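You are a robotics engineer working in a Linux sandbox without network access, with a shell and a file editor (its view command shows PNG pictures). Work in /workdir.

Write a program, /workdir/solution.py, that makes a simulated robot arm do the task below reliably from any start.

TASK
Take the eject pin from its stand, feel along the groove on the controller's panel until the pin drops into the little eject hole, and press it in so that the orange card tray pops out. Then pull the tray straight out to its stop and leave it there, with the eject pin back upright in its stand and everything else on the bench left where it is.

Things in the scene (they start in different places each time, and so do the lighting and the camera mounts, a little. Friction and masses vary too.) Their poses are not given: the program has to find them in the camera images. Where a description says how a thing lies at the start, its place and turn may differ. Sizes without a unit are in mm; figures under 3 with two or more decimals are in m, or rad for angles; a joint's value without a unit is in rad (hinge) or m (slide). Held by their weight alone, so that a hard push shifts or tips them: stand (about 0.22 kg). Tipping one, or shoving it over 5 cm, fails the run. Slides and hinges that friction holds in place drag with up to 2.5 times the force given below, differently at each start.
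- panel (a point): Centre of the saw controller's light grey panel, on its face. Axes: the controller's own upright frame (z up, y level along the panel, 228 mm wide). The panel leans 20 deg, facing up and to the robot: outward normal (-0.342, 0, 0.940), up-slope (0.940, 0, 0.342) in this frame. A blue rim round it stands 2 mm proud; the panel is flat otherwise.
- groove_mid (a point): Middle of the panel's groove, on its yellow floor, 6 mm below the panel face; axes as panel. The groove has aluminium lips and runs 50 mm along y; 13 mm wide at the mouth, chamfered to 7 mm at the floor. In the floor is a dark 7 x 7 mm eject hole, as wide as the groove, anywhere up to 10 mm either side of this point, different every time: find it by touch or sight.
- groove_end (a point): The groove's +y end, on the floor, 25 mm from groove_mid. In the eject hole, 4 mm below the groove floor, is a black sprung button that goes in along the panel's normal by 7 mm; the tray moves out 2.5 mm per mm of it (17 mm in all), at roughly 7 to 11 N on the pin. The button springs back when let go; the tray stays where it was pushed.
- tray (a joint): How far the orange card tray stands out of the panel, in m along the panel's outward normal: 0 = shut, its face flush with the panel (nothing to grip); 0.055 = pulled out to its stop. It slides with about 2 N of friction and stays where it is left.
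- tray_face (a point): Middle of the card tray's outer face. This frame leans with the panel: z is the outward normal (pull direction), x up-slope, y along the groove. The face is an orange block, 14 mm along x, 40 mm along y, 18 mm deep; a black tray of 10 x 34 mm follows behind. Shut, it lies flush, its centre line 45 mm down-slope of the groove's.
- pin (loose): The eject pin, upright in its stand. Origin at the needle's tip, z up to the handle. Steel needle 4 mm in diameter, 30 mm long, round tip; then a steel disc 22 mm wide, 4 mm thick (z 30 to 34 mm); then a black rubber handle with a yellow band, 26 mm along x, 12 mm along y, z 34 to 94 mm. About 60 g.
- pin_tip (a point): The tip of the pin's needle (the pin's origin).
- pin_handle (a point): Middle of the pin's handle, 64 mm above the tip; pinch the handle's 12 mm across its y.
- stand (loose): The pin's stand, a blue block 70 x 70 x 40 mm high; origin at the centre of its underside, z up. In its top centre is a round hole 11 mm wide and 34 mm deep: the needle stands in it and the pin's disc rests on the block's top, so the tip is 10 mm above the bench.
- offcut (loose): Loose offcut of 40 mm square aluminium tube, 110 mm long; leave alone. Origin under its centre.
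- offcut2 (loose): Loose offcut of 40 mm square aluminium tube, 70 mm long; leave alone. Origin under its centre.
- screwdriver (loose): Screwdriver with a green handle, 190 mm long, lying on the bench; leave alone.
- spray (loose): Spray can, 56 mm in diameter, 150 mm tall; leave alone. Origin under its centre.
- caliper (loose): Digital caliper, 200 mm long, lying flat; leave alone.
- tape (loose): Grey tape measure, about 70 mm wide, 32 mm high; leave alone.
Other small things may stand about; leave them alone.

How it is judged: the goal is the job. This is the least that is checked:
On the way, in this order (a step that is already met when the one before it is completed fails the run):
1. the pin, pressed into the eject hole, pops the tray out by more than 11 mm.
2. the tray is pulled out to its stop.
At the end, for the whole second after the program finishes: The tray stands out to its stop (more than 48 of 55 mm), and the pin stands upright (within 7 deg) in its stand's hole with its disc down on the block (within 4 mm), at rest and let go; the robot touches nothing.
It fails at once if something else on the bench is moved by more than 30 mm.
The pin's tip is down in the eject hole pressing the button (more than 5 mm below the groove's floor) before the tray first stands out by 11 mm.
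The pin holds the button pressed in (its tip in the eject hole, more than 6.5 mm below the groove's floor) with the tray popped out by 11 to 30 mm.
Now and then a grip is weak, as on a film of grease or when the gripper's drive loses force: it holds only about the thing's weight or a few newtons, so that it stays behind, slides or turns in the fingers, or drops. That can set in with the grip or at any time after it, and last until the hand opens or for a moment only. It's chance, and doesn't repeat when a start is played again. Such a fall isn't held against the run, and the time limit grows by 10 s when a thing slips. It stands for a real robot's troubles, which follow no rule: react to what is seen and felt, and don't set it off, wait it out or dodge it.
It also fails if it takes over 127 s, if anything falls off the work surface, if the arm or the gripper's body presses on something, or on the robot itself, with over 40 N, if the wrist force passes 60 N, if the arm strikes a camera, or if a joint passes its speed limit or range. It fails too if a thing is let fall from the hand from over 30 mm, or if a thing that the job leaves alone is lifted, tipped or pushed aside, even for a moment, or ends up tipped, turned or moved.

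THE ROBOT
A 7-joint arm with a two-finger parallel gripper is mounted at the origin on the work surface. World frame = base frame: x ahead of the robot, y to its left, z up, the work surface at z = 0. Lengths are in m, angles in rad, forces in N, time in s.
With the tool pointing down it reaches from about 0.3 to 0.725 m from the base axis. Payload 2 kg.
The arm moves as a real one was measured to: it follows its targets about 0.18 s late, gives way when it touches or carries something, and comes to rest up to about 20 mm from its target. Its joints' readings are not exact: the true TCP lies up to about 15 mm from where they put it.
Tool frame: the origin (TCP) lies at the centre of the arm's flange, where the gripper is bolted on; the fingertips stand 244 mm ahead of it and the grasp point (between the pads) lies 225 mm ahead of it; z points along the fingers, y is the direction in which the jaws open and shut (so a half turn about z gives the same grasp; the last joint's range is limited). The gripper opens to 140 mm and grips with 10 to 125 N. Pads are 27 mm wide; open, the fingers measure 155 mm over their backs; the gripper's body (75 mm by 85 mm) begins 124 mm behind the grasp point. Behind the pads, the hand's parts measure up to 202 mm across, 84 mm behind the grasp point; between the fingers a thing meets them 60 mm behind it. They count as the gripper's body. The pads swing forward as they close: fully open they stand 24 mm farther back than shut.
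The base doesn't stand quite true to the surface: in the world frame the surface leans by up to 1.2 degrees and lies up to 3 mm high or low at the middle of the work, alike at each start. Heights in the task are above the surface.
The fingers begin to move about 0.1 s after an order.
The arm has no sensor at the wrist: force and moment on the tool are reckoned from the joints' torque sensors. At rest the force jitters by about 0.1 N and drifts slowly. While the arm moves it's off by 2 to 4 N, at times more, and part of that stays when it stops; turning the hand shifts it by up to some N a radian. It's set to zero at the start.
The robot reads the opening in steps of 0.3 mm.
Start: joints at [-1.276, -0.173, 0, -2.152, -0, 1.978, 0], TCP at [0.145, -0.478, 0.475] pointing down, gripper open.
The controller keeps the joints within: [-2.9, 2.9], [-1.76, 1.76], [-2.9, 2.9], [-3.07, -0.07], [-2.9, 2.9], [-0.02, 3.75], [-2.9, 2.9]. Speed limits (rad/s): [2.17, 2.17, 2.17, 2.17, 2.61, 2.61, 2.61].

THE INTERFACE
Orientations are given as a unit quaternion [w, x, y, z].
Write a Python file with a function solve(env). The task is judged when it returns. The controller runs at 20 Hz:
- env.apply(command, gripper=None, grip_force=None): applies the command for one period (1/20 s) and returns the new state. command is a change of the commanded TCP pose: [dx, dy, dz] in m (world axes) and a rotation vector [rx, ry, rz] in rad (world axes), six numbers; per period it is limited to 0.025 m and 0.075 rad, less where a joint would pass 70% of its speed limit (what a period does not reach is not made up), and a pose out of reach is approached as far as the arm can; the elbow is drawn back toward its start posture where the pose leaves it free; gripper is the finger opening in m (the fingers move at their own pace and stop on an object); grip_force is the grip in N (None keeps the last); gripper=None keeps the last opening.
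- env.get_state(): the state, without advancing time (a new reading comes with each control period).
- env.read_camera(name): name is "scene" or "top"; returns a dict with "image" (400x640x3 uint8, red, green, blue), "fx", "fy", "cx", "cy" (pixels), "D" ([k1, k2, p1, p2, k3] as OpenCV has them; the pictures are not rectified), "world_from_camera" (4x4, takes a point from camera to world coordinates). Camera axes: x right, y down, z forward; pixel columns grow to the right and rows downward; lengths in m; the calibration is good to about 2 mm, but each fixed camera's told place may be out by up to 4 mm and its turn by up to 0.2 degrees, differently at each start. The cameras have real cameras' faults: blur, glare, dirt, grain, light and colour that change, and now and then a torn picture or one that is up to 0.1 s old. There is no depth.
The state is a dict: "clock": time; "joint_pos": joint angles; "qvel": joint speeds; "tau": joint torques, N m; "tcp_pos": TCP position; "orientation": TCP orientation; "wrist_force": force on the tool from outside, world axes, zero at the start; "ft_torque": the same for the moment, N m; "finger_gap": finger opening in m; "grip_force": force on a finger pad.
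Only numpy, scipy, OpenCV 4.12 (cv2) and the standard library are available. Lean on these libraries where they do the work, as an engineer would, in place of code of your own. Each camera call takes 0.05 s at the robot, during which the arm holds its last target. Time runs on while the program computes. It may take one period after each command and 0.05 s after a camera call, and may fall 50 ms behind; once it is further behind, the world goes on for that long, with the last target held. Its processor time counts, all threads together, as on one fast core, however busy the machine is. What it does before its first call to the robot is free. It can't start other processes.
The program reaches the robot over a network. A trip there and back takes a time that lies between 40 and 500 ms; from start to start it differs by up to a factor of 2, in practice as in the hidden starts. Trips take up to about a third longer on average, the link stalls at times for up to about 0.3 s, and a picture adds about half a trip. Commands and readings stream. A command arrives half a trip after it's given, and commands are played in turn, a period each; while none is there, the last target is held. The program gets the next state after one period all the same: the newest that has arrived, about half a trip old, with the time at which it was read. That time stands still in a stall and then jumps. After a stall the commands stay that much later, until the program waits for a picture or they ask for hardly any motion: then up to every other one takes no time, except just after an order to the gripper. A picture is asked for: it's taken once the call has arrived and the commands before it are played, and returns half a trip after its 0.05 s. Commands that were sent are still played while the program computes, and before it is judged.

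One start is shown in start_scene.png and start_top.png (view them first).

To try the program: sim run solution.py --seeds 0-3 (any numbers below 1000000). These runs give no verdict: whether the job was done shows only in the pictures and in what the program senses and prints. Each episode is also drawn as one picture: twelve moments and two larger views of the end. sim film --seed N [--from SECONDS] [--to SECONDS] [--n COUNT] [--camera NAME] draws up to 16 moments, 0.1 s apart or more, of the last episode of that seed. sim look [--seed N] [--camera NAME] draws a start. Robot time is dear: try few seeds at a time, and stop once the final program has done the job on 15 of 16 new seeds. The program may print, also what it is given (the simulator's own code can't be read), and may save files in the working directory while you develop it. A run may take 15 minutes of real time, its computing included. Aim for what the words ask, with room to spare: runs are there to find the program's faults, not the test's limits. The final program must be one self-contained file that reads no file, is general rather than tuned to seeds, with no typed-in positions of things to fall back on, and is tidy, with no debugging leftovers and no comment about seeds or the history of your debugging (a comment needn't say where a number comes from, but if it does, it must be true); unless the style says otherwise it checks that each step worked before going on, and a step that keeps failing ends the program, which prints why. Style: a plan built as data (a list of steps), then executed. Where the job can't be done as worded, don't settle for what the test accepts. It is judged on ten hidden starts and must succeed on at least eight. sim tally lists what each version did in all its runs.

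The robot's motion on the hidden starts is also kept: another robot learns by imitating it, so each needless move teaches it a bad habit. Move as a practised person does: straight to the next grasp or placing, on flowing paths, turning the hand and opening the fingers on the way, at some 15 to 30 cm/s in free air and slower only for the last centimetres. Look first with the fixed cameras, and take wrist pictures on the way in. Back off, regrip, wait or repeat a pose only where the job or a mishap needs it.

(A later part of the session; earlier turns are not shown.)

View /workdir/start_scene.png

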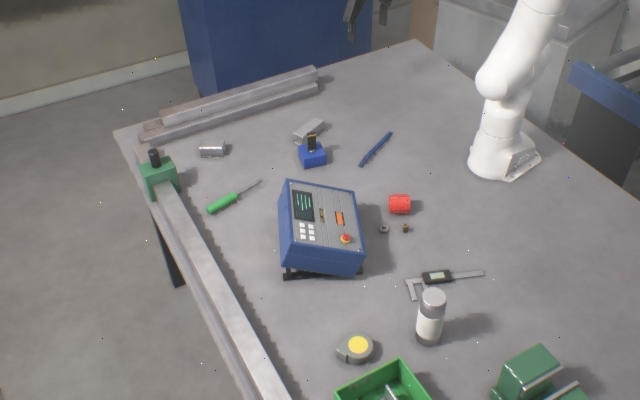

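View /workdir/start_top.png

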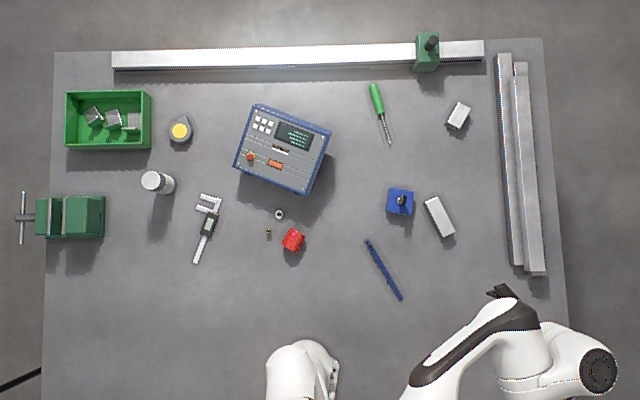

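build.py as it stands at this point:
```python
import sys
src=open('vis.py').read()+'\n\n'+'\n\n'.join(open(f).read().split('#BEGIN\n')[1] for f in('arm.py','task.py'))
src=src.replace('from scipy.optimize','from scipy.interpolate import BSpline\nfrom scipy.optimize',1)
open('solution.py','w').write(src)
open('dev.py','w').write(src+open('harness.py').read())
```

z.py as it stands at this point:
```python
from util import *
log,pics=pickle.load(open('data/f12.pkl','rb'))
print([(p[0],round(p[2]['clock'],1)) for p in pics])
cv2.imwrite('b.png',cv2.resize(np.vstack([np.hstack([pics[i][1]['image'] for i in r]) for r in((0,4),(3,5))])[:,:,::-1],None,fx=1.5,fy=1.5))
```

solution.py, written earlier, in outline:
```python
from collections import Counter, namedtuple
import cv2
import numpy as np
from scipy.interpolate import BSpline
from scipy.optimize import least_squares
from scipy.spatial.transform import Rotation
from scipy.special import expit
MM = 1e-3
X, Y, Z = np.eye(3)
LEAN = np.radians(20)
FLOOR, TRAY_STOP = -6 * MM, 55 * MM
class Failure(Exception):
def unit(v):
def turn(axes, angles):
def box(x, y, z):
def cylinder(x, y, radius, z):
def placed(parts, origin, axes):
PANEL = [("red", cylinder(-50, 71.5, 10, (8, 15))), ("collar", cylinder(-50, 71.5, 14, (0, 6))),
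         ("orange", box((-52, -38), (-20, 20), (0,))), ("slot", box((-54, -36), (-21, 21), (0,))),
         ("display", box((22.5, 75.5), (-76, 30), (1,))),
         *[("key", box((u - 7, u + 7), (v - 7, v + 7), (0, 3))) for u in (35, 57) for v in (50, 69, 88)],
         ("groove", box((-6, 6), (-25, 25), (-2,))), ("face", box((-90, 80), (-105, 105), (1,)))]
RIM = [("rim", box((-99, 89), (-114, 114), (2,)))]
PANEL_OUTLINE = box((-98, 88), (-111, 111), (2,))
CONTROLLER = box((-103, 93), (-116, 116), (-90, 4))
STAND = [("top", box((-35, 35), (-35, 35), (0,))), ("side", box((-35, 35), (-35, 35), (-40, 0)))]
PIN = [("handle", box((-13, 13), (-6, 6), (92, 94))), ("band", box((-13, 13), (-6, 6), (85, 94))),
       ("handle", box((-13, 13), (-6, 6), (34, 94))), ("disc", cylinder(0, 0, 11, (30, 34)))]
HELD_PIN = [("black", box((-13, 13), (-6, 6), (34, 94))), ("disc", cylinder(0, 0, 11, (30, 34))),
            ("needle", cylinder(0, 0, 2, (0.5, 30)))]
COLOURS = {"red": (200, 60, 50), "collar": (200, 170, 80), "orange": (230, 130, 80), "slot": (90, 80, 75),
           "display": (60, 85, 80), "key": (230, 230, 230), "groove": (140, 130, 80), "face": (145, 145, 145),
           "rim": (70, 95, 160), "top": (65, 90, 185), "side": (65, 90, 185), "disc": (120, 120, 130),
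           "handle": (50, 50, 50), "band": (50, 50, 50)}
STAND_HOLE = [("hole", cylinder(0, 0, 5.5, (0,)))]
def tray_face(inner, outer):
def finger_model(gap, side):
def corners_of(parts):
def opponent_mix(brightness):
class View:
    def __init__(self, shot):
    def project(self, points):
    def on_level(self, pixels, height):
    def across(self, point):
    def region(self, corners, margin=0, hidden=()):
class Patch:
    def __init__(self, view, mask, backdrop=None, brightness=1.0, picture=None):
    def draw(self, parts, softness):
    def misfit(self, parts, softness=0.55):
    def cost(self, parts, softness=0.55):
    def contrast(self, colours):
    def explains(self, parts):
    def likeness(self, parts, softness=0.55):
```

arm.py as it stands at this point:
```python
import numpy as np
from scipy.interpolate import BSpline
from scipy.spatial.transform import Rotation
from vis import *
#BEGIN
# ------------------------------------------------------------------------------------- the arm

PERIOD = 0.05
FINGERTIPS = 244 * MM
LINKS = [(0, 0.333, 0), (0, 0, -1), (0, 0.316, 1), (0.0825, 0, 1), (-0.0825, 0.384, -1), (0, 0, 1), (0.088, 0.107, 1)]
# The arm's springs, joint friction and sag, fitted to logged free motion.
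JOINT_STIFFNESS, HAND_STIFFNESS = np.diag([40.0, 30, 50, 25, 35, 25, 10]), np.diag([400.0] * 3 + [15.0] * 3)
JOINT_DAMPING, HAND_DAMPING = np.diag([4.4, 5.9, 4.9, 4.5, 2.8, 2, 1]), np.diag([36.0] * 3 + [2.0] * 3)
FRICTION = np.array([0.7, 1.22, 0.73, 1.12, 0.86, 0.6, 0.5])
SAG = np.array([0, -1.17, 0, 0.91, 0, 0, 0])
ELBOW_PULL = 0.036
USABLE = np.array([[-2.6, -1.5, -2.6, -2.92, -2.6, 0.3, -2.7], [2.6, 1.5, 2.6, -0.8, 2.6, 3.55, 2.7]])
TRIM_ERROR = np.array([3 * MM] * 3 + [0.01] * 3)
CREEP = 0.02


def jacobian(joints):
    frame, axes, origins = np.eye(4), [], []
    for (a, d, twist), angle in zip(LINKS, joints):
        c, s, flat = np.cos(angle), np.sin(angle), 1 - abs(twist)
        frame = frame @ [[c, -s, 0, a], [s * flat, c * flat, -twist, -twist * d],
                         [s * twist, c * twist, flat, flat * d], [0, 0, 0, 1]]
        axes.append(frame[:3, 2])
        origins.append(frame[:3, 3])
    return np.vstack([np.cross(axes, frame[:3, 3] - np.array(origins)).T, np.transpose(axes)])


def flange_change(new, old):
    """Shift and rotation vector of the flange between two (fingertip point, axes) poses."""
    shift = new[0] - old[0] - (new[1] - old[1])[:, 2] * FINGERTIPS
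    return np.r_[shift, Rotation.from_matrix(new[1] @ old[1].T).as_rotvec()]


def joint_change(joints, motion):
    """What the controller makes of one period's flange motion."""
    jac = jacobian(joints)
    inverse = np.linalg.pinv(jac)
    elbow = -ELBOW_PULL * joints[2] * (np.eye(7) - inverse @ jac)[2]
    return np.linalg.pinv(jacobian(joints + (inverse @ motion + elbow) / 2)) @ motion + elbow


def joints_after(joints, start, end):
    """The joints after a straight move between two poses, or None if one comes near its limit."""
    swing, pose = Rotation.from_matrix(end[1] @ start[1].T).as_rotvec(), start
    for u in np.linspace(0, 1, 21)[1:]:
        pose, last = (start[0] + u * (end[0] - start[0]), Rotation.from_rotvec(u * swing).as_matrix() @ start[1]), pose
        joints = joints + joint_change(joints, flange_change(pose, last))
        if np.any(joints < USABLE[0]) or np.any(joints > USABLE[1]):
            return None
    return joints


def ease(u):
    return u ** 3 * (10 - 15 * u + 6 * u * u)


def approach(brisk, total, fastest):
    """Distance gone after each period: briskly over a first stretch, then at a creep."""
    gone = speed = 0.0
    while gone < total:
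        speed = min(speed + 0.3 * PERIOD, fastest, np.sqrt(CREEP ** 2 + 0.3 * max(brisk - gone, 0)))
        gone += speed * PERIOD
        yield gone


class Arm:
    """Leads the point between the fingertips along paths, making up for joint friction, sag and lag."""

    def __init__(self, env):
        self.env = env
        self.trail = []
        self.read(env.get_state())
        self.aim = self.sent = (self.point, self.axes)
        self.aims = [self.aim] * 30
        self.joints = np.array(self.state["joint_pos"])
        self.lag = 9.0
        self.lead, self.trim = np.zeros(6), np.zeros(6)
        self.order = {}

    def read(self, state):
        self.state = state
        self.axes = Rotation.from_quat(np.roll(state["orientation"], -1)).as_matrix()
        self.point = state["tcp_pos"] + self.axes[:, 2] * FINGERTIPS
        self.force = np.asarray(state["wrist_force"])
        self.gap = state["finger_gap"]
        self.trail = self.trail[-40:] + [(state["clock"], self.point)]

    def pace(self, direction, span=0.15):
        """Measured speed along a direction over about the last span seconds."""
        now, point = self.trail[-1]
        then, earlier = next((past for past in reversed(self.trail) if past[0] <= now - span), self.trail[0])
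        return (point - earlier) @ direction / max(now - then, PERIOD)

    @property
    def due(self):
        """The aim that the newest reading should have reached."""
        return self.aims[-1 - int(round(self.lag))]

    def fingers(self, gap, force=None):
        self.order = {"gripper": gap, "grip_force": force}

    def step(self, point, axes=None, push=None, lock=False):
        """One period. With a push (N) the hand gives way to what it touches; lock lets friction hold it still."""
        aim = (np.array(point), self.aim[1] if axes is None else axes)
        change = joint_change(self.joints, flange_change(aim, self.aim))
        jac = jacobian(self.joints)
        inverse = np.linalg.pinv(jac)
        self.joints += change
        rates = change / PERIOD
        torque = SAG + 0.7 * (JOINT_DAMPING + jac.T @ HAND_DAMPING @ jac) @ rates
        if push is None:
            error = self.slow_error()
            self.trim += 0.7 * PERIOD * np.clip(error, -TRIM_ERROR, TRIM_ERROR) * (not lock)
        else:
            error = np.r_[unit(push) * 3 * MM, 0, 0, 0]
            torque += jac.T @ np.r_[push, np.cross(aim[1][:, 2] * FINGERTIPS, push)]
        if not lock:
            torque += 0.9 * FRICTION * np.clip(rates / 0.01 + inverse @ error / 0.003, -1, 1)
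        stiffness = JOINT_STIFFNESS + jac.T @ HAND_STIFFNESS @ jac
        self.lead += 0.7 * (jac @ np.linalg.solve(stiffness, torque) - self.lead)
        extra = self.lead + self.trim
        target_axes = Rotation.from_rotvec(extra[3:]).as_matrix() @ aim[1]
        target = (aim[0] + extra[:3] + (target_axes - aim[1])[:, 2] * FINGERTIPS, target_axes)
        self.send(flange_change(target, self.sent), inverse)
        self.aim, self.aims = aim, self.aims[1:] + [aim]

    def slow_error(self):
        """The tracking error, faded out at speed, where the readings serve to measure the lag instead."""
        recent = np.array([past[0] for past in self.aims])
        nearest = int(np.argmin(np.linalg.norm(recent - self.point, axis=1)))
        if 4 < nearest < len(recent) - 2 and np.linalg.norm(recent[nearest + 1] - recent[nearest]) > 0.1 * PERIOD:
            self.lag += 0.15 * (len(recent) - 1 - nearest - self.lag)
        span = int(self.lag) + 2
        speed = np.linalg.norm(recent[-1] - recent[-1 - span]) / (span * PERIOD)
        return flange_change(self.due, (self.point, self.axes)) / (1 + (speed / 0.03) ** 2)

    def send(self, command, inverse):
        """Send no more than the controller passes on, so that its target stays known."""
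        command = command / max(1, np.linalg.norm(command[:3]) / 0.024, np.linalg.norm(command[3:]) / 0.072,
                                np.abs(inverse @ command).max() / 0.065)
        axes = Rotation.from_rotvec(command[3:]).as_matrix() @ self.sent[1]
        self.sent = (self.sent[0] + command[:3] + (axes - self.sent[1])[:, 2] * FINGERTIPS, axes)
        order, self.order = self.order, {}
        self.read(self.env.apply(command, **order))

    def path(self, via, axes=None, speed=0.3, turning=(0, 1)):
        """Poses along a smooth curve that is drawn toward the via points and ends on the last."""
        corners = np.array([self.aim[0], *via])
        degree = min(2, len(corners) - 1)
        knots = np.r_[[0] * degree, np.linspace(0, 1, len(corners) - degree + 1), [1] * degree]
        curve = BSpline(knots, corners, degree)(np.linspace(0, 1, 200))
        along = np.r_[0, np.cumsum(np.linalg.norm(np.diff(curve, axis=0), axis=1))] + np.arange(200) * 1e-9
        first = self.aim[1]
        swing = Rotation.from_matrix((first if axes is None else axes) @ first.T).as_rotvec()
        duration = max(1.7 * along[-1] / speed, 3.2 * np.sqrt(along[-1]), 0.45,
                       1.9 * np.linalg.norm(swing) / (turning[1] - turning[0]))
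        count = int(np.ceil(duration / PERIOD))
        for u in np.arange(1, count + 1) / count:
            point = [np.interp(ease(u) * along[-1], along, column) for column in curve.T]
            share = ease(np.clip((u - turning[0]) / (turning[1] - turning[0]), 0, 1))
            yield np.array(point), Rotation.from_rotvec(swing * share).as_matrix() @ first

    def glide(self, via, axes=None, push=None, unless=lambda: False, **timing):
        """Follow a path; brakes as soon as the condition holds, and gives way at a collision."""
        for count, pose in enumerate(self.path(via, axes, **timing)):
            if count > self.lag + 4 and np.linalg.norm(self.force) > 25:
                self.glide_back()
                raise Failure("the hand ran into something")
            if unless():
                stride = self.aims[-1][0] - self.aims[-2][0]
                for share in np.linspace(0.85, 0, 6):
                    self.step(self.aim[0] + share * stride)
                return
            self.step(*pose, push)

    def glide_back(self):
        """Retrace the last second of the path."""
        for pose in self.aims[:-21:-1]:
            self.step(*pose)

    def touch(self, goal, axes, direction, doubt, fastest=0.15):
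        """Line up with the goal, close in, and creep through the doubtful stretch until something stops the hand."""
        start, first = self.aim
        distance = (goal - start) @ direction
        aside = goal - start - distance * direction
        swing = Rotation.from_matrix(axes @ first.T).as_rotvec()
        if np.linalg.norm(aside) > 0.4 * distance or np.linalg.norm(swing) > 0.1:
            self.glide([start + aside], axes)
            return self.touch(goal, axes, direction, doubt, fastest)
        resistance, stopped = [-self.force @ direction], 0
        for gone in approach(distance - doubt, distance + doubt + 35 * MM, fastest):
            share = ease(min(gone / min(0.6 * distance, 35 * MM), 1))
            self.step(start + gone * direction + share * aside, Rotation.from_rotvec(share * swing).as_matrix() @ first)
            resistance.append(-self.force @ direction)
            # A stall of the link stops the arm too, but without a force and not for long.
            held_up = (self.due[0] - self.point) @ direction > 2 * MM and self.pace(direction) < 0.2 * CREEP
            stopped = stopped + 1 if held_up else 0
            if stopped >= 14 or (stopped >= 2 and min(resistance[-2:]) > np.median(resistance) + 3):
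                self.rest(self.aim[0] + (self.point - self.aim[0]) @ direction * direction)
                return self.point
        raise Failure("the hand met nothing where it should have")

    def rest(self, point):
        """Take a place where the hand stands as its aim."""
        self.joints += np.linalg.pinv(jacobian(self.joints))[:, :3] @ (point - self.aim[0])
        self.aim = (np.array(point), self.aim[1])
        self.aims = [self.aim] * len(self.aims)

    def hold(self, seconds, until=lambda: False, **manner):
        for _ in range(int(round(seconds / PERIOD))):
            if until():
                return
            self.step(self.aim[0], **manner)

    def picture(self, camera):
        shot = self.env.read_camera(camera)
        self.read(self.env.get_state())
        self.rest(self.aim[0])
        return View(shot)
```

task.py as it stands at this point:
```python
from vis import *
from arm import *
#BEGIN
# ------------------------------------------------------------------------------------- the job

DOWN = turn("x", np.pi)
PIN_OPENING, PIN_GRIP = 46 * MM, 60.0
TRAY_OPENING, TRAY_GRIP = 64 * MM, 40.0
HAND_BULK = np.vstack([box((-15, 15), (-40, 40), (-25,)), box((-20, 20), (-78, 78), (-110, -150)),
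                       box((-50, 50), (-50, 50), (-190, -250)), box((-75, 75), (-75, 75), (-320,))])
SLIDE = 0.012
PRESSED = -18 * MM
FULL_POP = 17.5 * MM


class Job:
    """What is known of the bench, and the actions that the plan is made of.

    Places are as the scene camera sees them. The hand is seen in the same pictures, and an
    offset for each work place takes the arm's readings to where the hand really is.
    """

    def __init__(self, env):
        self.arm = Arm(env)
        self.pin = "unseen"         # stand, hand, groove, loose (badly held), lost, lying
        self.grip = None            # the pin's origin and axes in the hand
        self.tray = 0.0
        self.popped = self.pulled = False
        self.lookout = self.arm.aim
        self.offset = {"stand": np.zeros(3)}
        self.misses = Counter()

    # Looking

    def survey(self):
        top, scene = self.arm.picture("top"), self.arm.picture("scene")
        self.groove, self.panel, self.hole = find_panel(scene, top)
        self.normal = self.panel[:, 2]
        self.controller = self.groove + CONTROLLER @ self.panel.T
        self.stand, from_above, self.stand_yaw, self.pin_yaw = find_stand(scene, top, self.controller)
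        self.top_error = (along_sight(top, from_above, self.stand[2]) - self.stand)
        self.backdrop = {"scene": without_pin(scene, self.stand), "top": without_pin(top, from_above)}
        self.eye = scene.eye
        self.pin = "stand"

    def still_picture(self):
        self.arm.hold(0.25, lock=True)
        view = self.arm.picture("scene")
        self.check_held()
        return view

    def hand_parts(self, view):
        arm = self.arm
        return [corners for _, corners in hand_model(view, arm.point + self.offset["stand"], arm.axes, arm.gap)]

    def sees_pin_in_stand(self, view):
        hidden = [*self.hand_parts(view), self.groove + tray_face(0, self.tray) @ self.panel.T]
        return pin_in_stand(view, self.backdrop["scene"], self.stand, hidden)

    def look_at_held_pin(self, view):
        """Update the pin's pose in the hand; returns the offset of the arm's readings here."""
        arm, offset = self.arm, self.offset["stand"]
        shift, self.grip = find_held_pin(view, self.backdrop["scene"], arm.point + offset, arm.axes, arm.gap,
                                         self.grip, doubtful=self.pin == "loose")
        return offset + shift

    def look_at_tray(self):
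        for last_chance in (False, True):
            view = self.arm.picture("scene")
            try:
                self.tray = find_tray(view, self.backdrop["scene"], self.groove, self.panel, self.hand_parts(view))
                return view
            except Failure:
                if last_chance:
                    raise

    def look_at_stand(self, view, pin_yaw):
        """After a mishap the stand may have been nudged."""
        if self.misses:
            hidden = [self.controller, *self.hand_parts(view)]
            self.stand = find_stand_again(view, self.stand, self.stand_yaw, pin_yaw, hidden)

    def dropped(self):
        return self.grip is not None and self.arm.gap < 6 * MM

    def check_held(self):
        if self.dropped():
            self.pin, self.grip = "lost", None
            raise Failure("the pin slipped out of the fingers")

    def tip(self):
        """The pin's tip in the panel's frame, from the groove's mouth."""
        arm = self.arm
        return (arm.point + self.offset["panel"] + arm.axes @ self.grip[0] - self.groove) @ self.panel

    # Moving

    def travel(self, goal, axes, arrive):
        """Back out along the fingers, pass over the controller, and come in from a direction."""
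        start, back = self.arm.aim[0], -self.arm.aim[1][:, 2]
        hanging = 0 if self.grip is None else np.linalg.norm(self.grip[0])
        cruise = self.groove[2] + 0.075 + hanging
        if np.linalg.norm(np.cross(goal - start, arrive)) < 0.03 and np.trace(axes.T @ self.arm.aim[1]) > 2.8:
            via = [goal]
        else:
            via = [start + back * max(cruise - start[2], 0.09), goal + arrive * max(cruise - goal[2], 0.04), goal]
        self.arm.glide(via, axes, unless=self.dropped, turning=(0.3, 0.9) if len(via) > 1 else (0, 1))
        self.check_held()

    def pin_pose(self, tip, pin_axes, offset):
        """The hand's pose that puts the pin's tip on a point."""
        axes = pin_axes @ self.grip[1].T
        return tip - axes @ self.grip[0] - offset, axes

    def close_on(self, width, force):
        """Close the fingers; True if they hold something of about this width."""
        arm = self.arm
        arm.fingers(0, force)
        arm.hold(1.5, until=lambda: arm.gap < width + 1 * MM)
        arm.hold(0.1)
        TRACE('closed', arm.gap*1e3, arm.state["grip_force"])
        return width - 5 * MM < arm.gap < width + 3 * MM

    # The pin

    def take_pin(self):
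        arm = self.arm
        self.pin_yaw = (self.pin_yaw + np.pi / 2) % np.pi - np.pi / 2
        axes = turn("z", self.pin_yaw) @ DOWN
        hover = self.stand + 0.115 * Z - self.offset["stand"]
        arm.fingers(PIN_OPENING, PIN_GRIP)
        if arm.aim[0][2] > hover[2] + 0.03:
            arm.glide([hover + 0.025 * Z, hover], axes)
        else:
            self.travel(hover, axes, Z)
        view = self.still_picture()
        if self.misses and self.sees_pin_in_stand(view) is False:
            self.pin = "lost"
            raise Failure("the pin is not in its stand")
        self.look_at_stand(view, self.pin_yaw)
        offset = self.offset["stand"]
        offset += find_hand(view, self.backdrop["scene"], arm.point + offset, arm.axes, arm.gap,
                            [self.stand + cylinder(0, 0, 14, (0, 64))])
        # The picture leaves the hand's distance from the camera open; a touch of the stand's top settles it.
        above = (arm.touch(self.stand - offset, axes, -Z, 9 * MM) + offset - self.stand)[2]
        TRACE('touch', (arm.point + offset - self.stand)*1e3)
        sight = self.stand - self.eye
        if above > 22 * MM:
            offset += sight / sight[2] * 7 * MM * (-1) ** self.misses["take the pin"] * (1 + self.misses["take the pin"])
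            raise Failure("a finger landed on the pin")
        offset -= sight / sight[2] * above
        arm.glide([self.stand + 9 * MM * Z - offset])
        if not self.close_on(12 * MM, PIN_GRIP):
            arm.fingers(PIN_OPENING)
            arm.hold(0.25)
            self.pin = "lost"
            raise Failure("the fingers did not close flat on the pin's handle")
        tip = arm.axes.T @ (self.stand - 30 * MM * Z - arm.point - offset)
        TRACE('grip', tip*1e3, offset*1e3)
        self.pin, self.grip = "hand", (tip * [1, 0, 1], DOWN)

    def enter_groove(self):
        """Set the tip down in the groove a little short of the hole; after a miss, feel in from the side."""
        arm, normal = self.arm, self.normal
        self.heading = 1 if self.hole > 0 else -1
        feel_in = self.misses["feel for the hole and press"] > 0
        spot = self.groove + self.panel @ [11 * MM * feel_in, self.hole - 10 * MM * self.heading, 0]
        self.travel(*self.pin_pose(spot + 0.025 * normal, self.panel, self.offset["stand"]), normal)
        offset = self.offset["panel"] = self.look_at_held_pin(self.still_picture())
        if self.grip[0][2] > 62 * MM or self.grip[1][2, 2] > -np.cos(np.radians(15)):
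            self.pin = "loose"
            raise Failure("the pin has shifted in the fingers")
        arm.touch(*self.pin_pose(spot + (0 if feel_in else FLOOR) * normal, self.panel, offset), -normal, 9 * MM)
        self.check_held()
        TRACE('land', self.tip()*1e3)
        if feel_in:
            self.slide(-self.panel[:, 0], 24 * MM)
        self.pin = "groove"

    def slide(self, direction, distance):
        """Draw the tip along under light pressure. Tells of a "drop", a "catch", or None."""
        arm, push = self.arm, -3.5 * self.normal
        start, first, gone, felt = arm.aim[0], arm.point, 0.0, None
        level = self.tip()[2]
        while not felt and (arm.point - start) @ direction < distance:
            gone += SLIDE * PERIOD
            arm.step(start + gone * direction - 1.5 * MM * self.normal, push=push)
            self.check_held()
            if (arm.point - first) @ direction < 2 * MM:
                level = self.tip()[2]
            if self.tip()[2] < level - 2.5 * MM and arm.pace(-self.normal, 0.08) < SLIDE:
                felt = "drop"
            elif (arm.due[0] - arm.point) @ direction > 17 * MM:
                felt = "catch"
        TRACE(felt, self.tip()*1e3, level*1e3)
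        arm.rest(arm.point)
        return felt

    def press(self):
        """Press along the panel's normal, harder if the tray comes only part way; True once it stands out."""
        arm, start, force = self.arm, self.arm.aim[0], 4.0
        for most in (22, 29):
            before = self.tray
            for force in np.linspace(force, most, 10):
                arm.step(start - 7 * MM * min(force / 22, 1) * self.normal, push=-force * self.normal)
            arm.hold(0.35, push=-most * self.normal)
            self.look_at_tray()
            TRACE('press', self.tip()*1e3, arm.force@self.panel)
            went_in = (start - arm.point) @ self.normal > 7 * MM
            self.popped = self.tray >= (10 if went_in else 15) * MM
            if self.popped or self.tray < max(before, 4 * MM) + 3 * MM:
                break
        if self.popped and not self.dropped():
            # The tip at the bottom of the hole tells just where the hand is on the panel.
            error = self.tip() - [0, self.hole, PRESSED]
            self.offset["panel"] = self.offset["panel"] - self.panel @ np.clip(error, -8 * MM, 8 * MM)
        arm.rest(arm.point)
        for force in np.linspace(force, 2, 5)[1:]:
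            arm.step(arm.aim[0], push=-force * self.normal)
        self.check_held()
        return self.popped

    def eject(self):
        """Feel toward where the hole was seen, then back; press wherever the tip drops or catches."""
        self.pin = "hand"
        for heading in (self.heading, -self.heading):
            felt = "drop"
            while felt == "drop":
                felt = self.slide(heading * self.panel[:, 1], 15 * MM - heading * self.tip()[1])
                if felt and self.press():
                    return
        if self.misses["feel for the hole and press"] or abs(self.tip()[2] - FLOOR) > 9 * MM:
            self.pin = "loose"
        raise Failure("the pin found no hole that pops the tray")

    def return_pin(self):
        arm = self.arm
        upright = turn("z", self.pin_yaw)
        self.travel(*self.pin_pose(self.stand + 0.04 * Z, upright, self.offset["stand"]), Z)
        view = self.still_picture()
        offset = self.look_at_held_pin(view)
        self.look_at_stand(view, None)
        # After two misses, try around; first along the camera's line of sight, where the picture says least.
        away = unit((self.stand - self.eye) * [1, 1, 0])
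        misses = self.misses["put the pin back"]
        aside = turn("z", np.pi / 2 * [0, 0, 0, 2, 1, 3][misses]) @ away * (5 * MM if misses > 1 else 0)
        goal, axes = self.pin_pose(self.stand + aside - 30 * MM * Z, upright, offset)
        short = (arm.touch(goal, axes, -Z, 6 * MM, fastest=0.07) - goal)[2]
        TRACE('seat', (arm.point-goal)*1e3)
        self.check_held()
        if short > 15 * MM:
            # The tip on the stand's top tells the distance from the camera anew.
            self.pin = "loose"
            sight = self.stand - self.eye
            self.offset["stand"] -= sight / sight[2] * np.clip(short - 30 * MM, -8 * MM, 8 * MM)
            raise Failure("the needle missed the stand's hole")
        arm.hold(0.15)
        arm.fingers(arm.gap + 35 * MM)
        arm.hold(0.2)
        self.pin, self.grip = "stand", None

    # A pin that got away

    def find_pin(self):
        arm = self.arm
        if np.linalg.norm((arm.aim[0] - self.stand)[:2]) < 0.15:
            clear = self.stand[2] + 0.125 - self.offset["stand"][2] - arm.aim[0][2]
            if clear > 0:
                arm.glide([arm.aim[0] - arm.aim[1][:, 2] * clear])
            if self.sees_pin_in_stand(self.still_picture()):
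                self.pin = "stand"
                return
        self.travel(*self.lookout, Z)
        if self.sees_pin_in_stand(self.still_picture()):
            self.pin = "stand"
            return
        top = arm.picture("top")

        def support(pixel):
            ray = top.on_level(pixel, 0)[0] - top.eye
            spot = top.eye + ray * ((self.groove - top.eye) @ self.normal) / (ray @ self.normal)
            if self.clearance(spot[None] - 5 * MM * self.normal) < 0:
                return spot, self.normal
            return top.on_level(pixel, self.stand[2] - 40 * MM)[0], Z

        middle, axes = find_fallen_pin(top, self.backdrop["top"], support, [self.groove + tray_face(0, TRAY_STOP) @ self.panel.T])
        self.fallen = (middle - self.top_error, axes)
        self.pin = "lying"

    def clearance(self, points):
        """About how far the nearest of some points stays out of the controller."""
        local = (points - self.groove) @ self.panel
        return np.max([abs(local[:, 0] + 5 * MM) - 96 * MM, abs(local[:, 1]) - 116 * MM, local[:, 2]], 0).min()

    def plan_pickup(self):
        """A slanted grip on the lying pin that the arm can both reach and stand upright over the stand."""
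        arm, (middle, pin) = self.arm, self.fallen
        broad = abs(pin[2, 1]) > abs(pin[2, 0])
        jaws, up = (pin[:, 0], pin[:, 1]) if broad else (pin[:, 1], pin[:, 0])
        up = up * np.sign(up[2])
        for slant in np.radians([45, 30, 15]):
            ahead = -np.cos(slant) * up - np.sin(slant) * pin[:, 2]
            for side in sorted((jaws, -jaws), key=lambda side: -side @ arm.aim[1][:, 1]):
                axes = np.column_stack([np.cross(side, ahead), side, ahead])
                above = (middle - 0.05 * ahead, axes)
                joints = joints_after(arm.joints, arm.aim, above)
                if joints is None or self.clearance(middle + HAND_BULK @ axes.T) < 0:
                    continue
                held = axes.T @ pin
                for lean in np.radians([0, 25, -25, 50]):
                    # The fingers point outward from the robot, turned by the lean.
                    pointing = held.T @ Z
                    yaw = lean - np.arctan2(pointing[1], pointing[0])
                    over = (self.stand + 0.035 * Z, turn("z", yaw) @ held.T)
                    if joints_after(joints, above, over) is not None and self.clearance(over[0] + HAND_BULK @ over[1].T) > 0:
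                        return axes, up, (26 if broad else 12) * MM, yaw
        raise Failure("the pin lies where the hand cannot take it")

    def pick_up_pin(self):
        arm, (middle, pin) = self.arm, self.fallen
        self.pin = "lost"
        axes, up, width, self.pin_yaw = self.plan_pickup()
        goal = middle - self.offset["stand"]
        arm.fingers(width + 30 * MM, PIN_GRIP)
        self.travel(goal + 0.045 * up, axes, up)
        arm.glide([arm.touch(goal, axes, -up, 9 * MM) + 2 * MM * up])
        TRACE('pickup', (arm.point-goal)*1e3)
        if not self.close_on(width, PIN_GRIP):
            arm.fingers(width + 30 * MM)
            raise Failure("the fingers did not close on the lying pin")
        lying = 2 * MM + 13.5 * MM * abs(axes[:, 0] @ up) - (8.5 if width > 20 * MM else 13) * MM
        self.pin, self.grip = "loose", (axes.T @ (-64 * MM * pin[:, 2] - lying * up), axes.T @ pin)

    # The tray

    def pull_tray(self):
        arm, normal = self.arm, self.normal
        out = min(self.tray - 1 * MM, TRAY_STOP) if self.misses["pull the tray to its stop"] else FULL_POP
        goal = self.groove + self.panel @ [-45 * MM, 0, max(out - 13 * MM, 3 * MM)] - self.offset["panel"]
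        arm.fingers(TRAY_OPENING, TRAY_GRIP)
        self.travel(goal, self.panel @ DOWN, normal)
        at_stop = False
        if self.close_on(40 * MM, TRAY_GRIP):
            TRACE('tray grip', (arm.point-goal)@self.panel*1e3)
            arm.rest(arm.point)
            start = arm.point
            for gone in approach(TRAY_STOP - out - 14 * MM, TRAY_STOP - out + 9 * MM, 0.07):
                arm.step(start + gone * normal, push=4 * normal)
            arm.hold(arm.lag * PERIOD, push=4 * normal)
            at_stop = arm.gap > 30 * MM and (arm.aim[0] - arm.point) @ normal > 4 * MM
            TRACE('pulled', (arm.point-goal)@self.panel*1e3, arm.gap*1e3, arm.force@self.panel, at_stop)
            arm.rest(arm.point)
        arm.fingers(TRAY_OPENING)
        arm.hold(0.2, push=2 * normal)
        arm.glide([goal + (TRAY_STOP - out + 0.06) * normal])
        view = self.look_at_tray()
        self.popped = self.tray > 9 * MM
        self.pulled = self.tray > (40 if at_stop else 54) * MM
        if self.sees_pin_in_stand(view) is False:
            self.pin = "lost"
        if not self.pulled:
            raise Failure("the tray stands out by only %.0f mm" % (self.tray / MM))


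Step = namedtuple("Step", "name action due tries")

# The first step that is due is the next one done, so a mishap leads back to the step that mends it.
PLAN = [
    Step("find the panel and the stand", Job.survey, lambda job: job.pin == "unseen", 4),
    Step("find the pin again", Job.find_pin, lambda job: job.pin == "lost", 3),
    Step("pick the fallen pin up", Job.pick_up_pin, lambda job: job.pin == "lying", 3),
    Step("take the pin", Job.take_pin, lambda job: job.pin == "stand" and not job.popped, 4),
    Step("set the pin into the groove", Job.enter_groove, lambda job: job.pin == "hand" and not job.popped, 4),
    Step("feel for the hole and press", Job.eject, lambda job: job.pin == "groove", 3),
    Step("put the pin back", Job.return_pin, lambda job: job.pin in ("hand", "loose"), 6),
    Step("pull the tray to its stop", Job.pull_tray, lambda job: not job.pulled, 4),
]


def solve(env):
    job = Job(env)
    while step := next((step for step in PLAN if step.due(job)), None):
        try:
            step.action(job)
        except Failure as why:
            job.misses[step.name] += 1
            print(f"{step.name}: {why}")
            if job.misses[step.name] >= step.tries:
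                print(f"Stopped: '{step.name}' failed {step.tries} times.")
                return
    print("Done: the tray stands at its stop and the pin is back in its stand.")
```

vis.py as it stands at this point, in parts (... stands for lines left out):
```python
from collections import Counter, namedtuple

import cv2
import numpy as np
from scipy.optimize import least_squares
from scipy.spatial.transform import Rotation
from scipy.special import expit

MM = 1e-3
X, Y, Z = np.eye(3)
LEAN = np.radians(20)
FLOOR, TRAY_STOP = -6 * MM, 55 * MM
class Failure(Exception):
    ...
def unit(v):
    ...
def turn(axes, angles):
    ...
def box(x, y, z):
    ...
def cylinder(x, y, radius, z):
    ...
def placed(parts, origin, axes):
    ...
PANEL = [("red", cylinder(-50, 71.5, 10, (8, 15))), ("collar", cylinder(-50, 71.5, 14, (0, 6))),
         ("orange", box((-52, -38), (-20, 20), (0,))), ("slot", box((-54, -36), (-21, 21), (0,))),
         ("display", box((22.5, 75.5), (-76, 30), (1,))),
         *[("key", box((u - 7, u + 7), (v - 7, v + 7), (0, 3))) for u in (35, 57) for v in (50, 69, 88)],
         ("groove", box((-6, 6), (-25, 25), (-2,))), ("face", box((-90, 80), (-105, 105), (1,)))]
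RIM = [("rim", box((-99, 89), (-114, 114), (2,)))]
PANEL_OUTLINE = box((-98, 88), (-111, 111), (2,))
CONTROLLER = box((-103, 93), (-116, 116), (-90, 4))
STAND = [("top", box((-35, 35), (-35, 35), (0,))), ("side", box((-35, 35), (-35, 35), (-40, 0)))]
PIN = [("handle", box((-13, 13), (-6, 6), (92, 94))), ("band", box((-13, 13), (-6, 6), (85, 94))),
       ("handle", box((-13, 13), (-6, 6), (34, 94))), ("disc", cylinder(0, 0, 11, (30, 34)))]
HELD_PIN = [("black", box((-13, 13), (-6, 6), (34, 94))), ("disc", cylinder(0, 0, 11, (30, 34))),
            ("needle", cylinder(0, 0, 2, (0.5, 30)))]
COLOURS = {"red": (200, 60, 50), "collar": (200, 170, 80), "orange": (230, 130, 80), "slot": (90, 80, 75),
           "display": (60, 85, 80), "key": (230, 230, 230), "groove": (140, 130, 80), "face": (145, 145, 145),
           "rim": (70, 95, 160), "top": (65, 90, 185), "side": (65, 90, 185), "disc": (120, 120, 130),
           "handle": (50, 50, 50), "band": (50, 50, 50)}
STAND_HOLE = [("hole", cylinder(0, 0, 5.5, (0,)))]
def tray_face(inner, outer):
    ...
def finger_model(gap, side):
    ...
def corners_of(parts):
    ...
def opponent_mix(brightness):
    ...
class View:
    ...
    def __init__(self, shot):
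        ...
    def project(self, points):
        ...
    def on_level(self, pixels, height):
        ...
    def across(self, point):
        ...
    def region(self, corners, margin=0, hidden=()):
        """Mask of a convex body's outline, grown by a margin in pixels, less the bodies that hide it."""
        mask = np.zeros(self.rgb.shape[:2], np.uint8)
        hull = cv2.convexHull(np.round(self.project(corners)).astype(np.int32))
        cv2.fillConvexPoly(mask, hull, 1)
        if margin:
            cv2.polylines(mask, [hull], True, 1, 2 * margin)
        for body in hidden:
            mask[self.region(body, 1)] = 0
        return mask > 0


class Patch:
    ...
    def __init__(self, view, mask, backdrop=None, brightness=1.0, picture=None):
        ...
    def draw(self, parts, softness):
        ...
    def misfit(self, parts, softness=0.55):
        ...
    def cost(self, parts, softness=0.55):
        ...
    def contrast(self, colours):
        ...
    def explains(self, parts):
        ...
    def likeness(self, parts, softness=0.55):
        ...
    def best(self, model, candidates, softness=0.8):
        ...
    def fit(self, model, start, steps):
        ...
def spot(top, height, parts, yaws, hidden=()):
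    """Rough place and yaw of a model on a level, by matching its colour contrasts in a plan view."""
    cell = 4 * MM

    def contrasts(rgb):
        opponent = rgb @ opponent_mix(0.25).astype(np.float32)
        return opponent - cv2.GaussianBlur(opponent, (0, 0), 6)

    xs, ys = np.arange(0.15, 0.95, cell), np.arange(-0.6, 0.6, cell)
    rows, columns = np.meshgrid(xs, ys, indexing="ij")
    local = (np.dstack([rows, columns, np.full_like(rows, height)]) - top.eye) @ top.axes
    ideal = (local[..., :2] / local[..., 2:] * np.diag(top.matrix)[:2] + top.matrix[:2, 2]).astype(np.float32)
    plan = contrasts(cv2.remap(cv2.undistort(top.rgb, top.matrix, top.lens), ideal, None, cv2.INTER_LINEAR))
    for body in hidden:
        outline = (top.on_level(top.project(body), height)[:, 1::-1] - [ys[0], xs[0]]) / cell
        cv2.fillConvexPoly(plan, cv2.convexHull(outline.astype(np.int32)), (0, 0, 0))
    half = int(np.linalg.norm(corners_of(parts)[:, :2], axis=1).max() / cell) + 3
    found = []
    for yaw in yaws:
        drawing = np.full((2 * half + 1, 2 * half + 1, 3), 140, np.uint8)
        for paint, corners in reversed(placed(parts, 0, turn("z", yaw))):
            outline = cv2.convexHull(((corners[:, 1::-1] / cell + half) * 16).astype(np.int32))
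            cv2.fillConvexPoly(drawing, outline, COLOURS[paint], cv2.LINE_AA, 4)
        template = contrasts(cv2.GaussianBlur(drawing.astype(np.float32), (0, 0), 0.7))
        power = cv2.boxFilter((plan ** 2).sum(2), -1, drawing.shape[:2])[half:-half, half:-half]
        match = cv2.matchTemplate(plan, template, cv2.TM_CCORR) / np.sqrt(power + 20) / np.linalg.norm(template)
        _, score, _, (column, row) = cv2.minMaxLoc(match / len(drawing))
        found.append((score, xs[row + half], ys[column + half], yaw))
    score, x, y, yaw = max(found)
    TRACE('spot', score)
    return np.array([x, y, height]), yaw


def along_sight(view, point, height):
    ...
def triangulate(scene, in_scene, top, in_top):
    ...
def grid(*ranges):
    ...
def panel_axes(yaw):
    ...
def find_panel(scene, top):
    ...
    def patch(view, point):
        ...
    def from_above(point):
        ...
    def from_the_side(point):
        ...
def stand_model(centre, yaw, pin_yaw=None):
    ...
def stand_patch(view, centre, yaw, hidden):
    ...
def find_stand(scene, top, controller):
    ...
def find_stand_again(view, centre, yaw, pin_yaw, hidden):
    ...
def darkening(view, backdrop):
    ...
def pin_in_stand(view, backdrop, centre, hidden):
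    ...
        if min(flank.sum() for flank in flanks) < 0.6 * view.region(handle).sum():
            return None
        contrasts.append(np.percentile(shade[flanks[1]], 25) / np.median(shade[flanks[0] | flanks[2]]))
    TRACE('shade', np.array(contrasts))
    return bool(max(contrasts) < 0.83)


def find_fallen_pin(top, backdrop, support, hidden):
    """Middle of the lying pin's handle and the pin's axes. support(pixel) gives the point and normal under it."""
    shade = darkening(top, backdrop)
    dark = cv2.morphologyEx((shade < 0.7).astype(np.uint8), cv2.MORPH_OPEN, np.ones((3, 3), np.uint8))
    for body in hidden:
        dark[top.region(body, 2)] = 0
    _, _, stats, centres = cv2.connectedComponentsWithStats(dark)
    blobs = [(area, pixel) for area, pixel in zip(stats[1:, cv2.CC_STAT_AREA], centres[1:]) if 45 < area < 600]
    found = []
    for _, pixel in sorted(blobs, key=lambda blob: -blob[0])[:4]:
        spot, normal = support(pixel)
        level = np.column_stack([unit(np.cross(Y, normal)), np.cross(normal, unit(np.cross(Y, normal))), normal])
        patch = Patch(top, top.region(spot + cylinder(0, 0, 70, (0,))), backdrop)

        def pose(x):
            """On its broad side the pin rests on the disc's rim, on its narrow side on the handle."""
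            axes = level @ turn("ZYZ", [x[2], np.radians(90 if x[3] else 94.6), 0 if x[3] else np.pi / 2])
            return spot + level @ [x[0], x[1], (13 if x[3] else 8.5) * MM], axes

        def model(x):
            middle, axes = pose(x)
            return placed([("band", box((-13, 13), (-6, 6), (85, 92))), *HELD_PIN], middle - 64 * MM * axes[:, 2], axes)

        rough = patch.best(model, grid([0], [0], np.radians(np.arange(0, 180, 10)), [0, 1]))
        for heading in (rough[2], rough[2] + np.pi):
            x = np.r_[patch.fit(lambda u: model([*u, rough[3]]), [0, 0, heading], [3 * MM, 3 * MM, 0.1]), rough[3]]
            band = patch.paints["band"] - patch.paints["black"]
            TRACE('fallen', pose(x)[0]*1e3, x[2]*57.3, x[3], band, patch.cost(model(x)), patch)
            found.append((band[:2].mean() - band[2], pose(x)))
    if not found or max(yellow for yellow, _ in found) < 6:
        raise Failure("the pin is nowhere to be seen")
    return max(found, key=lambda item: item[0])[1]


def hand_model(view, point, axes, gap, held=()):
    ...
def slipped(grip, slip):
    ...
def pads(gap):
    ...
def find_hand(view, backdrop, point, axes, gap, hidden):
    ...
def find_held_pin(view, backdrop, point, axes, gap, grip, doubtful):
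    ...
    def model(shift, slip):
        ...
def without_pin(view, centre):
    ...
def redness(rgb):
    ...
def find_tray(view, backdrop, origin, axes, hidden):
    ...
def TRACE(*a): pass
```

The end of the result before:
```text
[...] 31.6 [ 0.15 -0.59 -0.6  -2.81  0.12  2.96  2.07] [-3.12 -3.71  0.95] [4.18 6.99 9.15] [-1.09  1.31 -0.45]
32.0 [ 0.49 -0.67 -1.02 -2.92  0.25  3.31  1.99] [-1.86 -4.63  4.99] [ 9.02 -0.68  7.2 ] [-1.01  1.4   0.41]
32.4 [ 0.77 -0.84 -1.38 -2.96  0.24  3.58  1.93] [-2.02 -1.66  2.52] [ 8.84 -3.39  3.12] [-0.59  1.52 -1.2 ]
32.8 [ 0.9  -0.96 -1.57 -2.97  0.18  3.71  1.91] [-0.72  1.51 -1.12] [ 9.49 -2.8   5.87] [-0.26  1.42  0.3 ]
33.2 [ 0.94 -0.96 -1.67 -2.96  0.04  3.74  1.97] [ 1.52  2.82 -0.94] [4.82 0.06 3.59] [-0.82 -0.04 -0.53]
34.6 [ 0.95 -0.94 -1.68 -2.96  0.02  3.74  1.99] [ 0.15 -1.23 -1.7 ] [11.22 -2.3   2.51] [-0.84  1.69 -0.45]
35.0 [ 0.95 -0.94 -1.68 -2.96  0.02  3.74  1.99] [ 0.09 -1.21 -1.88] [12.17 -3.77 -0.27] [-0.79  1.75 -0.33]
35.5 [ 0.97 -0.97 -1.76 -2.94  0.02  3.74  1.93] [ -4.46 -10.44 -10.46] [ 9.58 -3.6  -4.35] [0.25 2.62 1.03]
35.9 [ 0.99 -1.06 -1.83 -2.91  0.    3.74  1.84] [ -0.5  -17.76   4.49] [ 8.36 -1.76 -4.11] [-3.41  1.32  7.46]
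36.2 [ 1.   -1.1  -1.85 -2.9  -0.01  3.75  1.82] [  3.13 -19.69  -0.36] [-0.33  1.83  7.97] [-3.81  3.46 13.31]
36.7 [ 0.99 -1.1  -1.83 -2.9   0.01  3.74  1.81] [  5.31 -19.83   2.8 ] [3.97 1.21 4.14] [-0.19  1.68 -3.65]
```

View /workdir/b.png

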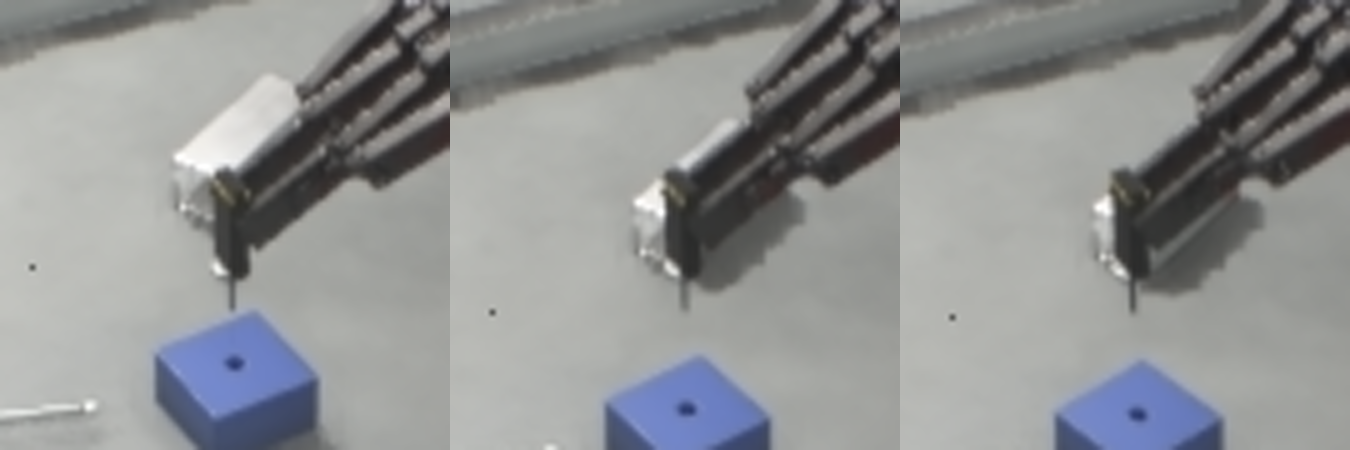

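```bash
cd /workdir; python3 - <<'E'
s=open('arm.py').read()
a=s.index("def joints_after");b=s.index("def ease")
s=s[:a]+'''def rehearse(joints, start, poses):
    """The joints after a run of poses, and how near any of them came to its limit."""
    margin = np.inf
    for pose in poses:
        joints, start = joints + joint_change(joints, flange_change(pose, start)), pose
        margin = min(margin, np.min(joints - JOINT_RANGE[0]), np.min(JOINT_RANGE[1] - joints))
        if margin < 0:
            break
    return joints, margin


'''+s[b:]
s=s.replace("USABLE = np.array([[-2.6, -1.5, -2.6, -2.92, -2.6, 0.3, -2.7], [2.6, 1.5, 2.6, -0.8, 2.6, 3.55, 2.7]])","JOINT_RANGE = np.array([[-2.9, -1.76, -2.9, -3.07, -2.9, -0.02, -2.9], [2.9, 1.76, 2.9, -0.6, 2.9, 3.75, 2.9]])")
a=s.index("    def path(");b=s.index("    def glide(")
p=s[a:b]; s=s[:a]+s[b:]
p='\n'.join(l[4:] for l in p.split('\n')).replace("def path(self, via, axes=None, speed=0.3, turning=(0, 1))","def path(start, via, axes=None, turning=(0, 1))").replace("self.aim","start").replace("/ speed","/ TRAVEL_SPEED")
s=s.replace("def approach(",p+"\ndef approach(").replace("CREEP = 0.02","TRAVEL_SPEED, CREEP = 0.3, 0.02")
s=s.replace("def glide(self, via, axes=None, push=None, unless=lambda: False, **timing):","def glide(self, via, axes=None, turning=(0, 1), unless=lambda: False):").replace("self.path(via, axes, **timing)","path(self.aim, via, axes, turning)").replace("            self.step(*pose, push)\n","            self.step(*pose)\n")
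s=s.replace('''            # A stall of the link''','''            if np.linalg.norm(np.cross(self.due[0] - self.point, direction)) > 14 * MM:
                raise Failure("the hand was pushed off its line")
            # A stall of the link''')
open('arm.py','w').write(s)

s=open('task.py').read()
a=s.index("    def travel(");b=s.index("    def pin_pose(")
s=s[:a]+'''    def route(self, start, goal, axes, arrive, hanging=0.0):
        """Back out along the fingers, pass over the controller, and come in from a direction."""
        if np.linalg.norm(np.cross(goal - start[0], arrive)) < 0.03 and np.trace(axes.T @ start[1]) > 2.8:
            return [goal], axes, (0, 1)
        cruise, back = self.groove[2] + 0.075 + hanging, -start[1][:, 2]
        leave = start[0] + back * max(cruise - start[0][2], 0.09)
        return [leave, goal + arrive * max(cruise - goal[2], 0.04), goal], axes, (0.3, 0.9)

    def travel(self, goal, axes, arrive):
        hanging = 0.0 if self.grip is None else np.linalg.norm(self.grip[0])
        self.arm.glide(*self.route(self.arm.aim, goal, axes, arrive, hanging), unless=self.dropped)
        self.check_held()

'''+s[b:]
a=s.index("    def plan_pickup(");b=s.index("    def pick_up_pin(")
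s=s[:a]+'''    def rehearse_visit(self, joints, start, goal, axes, arrive, hanging=0.0):
        """Joints and their margin for a trip to a place and two seconds there; no margin if the hand has no room."""
        if self.clearance(goal + HAND_BULK @ axes.T) < 0:
            return joints, -1.0
        hover = (goal + 0.06 * arrive, axes)
        poses = [*path(start, *self.route(start, *hover, arrive, hanging)), *path(hover, [goal]), *[(goal, axes)] * 20]
        return rehearse(joints, start, poses)

    def plan_pickup(self):
        """A slanted grip on the lying pin with which the arm can also stand it upright in the stand."""
        arm, (middle, pin) = self.arm, self.fallen
        broad = abs(pin[2, 1]) > abs(pin[2, 0])
        jaws, up = (pin[:, 0], pin[:, 1]) if broad else (pin[:, 1], pin[:, 0])
        up = up * np.sign(up[2])
        for slant, side in product(np.radians([50, 35, 20]), (jaws, -jaws)):
            ahead = -np.cos(slant) * up - np.sin(slant) * pin[:, 2]
            axes = np.column_stack([np.cross(side, ahead), side, ahead])
            joints, margin = self.rehearse_visit(arm.joints, arm.aim, middle, axes, up)
            if margin < 0.15:
                continue
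            held = axes.T @ pin
            for bearing in np.radians([15, -15, 40, -45, 100, 125]):
                yaw = bearing - np.arctan2(held[2, 1], held[2, 0])
                upright = (self.stand + 0.035 * Z, turn("z", yaw) @ held.T)
                if self.rehearse_visit(joints, (middle, axes), *upright, Z, 0.065)[1] > 0.15:
                    return axes, up, (26 if broad else 12) * MM, yaw
        raise Failure("the pin lies where the hand cannot take it")

'''+s[b:]
s=s.replace("self.travel(goal + 0.045 * up, axes, up)","self.travel(goal + 0.06 * up, axes, up)")
s=s.replace('''        middle, axes = find_fallen_pin(top, self.backdrop["top"], support, [self.groove + tray_face(0, TRAY_STOP) @ self.panel.T])
''','''        around = np.vstack([place * [1, 1, 0] + cylinder(0, 0, 250, (0,)) for place in (self.stand, self.groove)])
        searched = top.region(around, 0, [self.groove + tray_face(0, self.tray) @ self.panel.T])
        middle, axes = find_fallen_pin(top, self.backdrop["top"], searched, support)
''')
open('task.py','w').write(s)
s=open('vis.py').read()
s=s.replace("backdrop, support, hidden):","backdrop, searched, support):").replace('''(shade < 0.7).astype''','''((shade < 0.7) & searched).astype''').replace('''    for body in hidden:
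        dark[top.region(body, 2)] = 0
''','').replace("from collections import Counter, namedtuple\n","from collections import Counter, namedtuple\nfrom itertools import product\n")
open('vis.py','w').write(s)
E
python3 build.py; cat > z.py <<'E'
import time,plantsim
from solution import *
r=np.random.default_rng(0);ok=0
for k in range(40):
    j=Job(plantsim.Env());j.groove=np.array([r.uniform(.55,.7),r.uniform(-.03,.15),.128]);j.panel=panel_axes(r.uniform(-.3,.3));j.normal=j.panel[:,2];j.stand=np.array([r.uniform(.42,.55),r.uniform(-.3,-.2),.037])
    u=r.uniform(0,1);p=j.stand*(1-u)+j.groove*u+r.normal(0,.04,3);p[2]=.005;h=r.uniform(-np.pi,np.pi);L=np.eye(3)
    if j.clearance(p[None])<0: p[2]+=((j.groove-p)@j.normal)/j.normal[2]+.009;L=j.panel
    j.fallen=(p,L@turn('ZYZ',[h,np.radians(94.6),np.pi/2]));t=time.process_time()
    try: a,up,w,y=j.plan_pickup();A=turn('z',y)@(a.T@j.fallen[1]).T;res='slant %.0f bearing %.0f'%(np.degrees(np.arccos(-a[:,2]@up)),np.degrees(np.arctan2(A[1,2],A[0,2])));ok+=1
    except Failure: res='NO'
    print((p*1e3).round(),round(h*57),round(j.clearance(p[None])*1e3),res,'%.1f'%(time.process_time()-t))
print(ok)
E
OMP_NUM_THREADS=1 python3 z.py
```

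```text
[678.  36. 147.] 156 8 slant 35 bearing 40 0.5
[ 446. -205.    5.] -28 184 slant 20 bearing 100 0.4
[ 494. -187.    5.] 54 56 slant 20 bearing 15 0.1
[ 531. -163.    5.] -51 109 slant 20 bearing 40 0.3
[675.  75. 152.] 119 8 slant 50 bearing 15 0.1
[ 481. -197.    5.] -160 157 slant 50 bearing 15 0.1
[636. -32. 149.] -141 8 slant 50 bearing 15 0.1
[ 660. -138.    5.] -14 158 NO 0.1
[575.   0.   5.] 82 25 NO 0.0
[692. 171. 135.] 115 8 slant 50 bearing 15 0.1
[ 619. -171.    5.] 83 63 slant 20 bearing 15 0.1
[ 563. -152.    5.] -155 31 slant 50 bearing 40 0.1
[ 514. -227.    5.] 31 124 slant 35 bearing 15 0.2
[601.  89. 125.] 19 8 slant 35 bearing 15 0.1
[ 493. -209.    5.] -176 239 slant 35 bearing 15 0.3
[596. -87. 131.] -43 8 slant 35 bearing 15 0.1
[ 619. -183.    5.] -56 116 NO 0.2
[669. -61. 132.] 129 8 slant 50 bearing 15 0.1
[ 525. -152.    5.] -110 25 slant 50 bearing -45 0.2
[ 537. -175.    5.] -65 139 slant 20 bearing 40 0.4
[607.  60. 150.] -157 8 slant 20 bearing 40 0.2
[640. -12. 130.] -153 8 slant 50 bearing 15 0.1
[516.  47. 118.] 3 8 slant 35 bearing 15 0.2
[ 504. -166.    5.] 108 102 slant 50 bearing 15 0.1
[ 583. -179.    5.] 177 177 slant 35 bearing 15 0.3
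[661. -10. 136.] 106 8 slant 50 bearing 15 0.1
[ 528. -126.    5.] -129 48 slant 50 bearing -45 0.2
[614. 109. 122.] 148 8 slant 20 bearing 40 0.3
[434. -20.   5.] -9 132 slant 35 bearing 15 0.1
[520. -11.   5.] -165 33 slant 20 bearing 15 0.4
[575.  90.   5.] 91 13 NO 0.0
[ 583. -250.    5.] 143 209 slant 35 bearing 15 0.1
[ 442. -102.    5.] 4 92 slant 20 bearing 40 0.1
[ 555. -199.    5.] 78 78 slant 20 bearing 15 0.1
[ 587. -104.    5.] 32 77 NO 0.0
[ 642. -156.    5.] -8 35 NO 0.0
[666.  14. 161.] -96 8 slant 50 bearing 100 0.2
[535. -53.   5.] 159 77 slant 20 bearing 15 0.2
[497.  22.   5.] 69 31 NO 0.0
[ 570. -125.    5.] -145 145 slant 50 bearing 40 0.1
33
```

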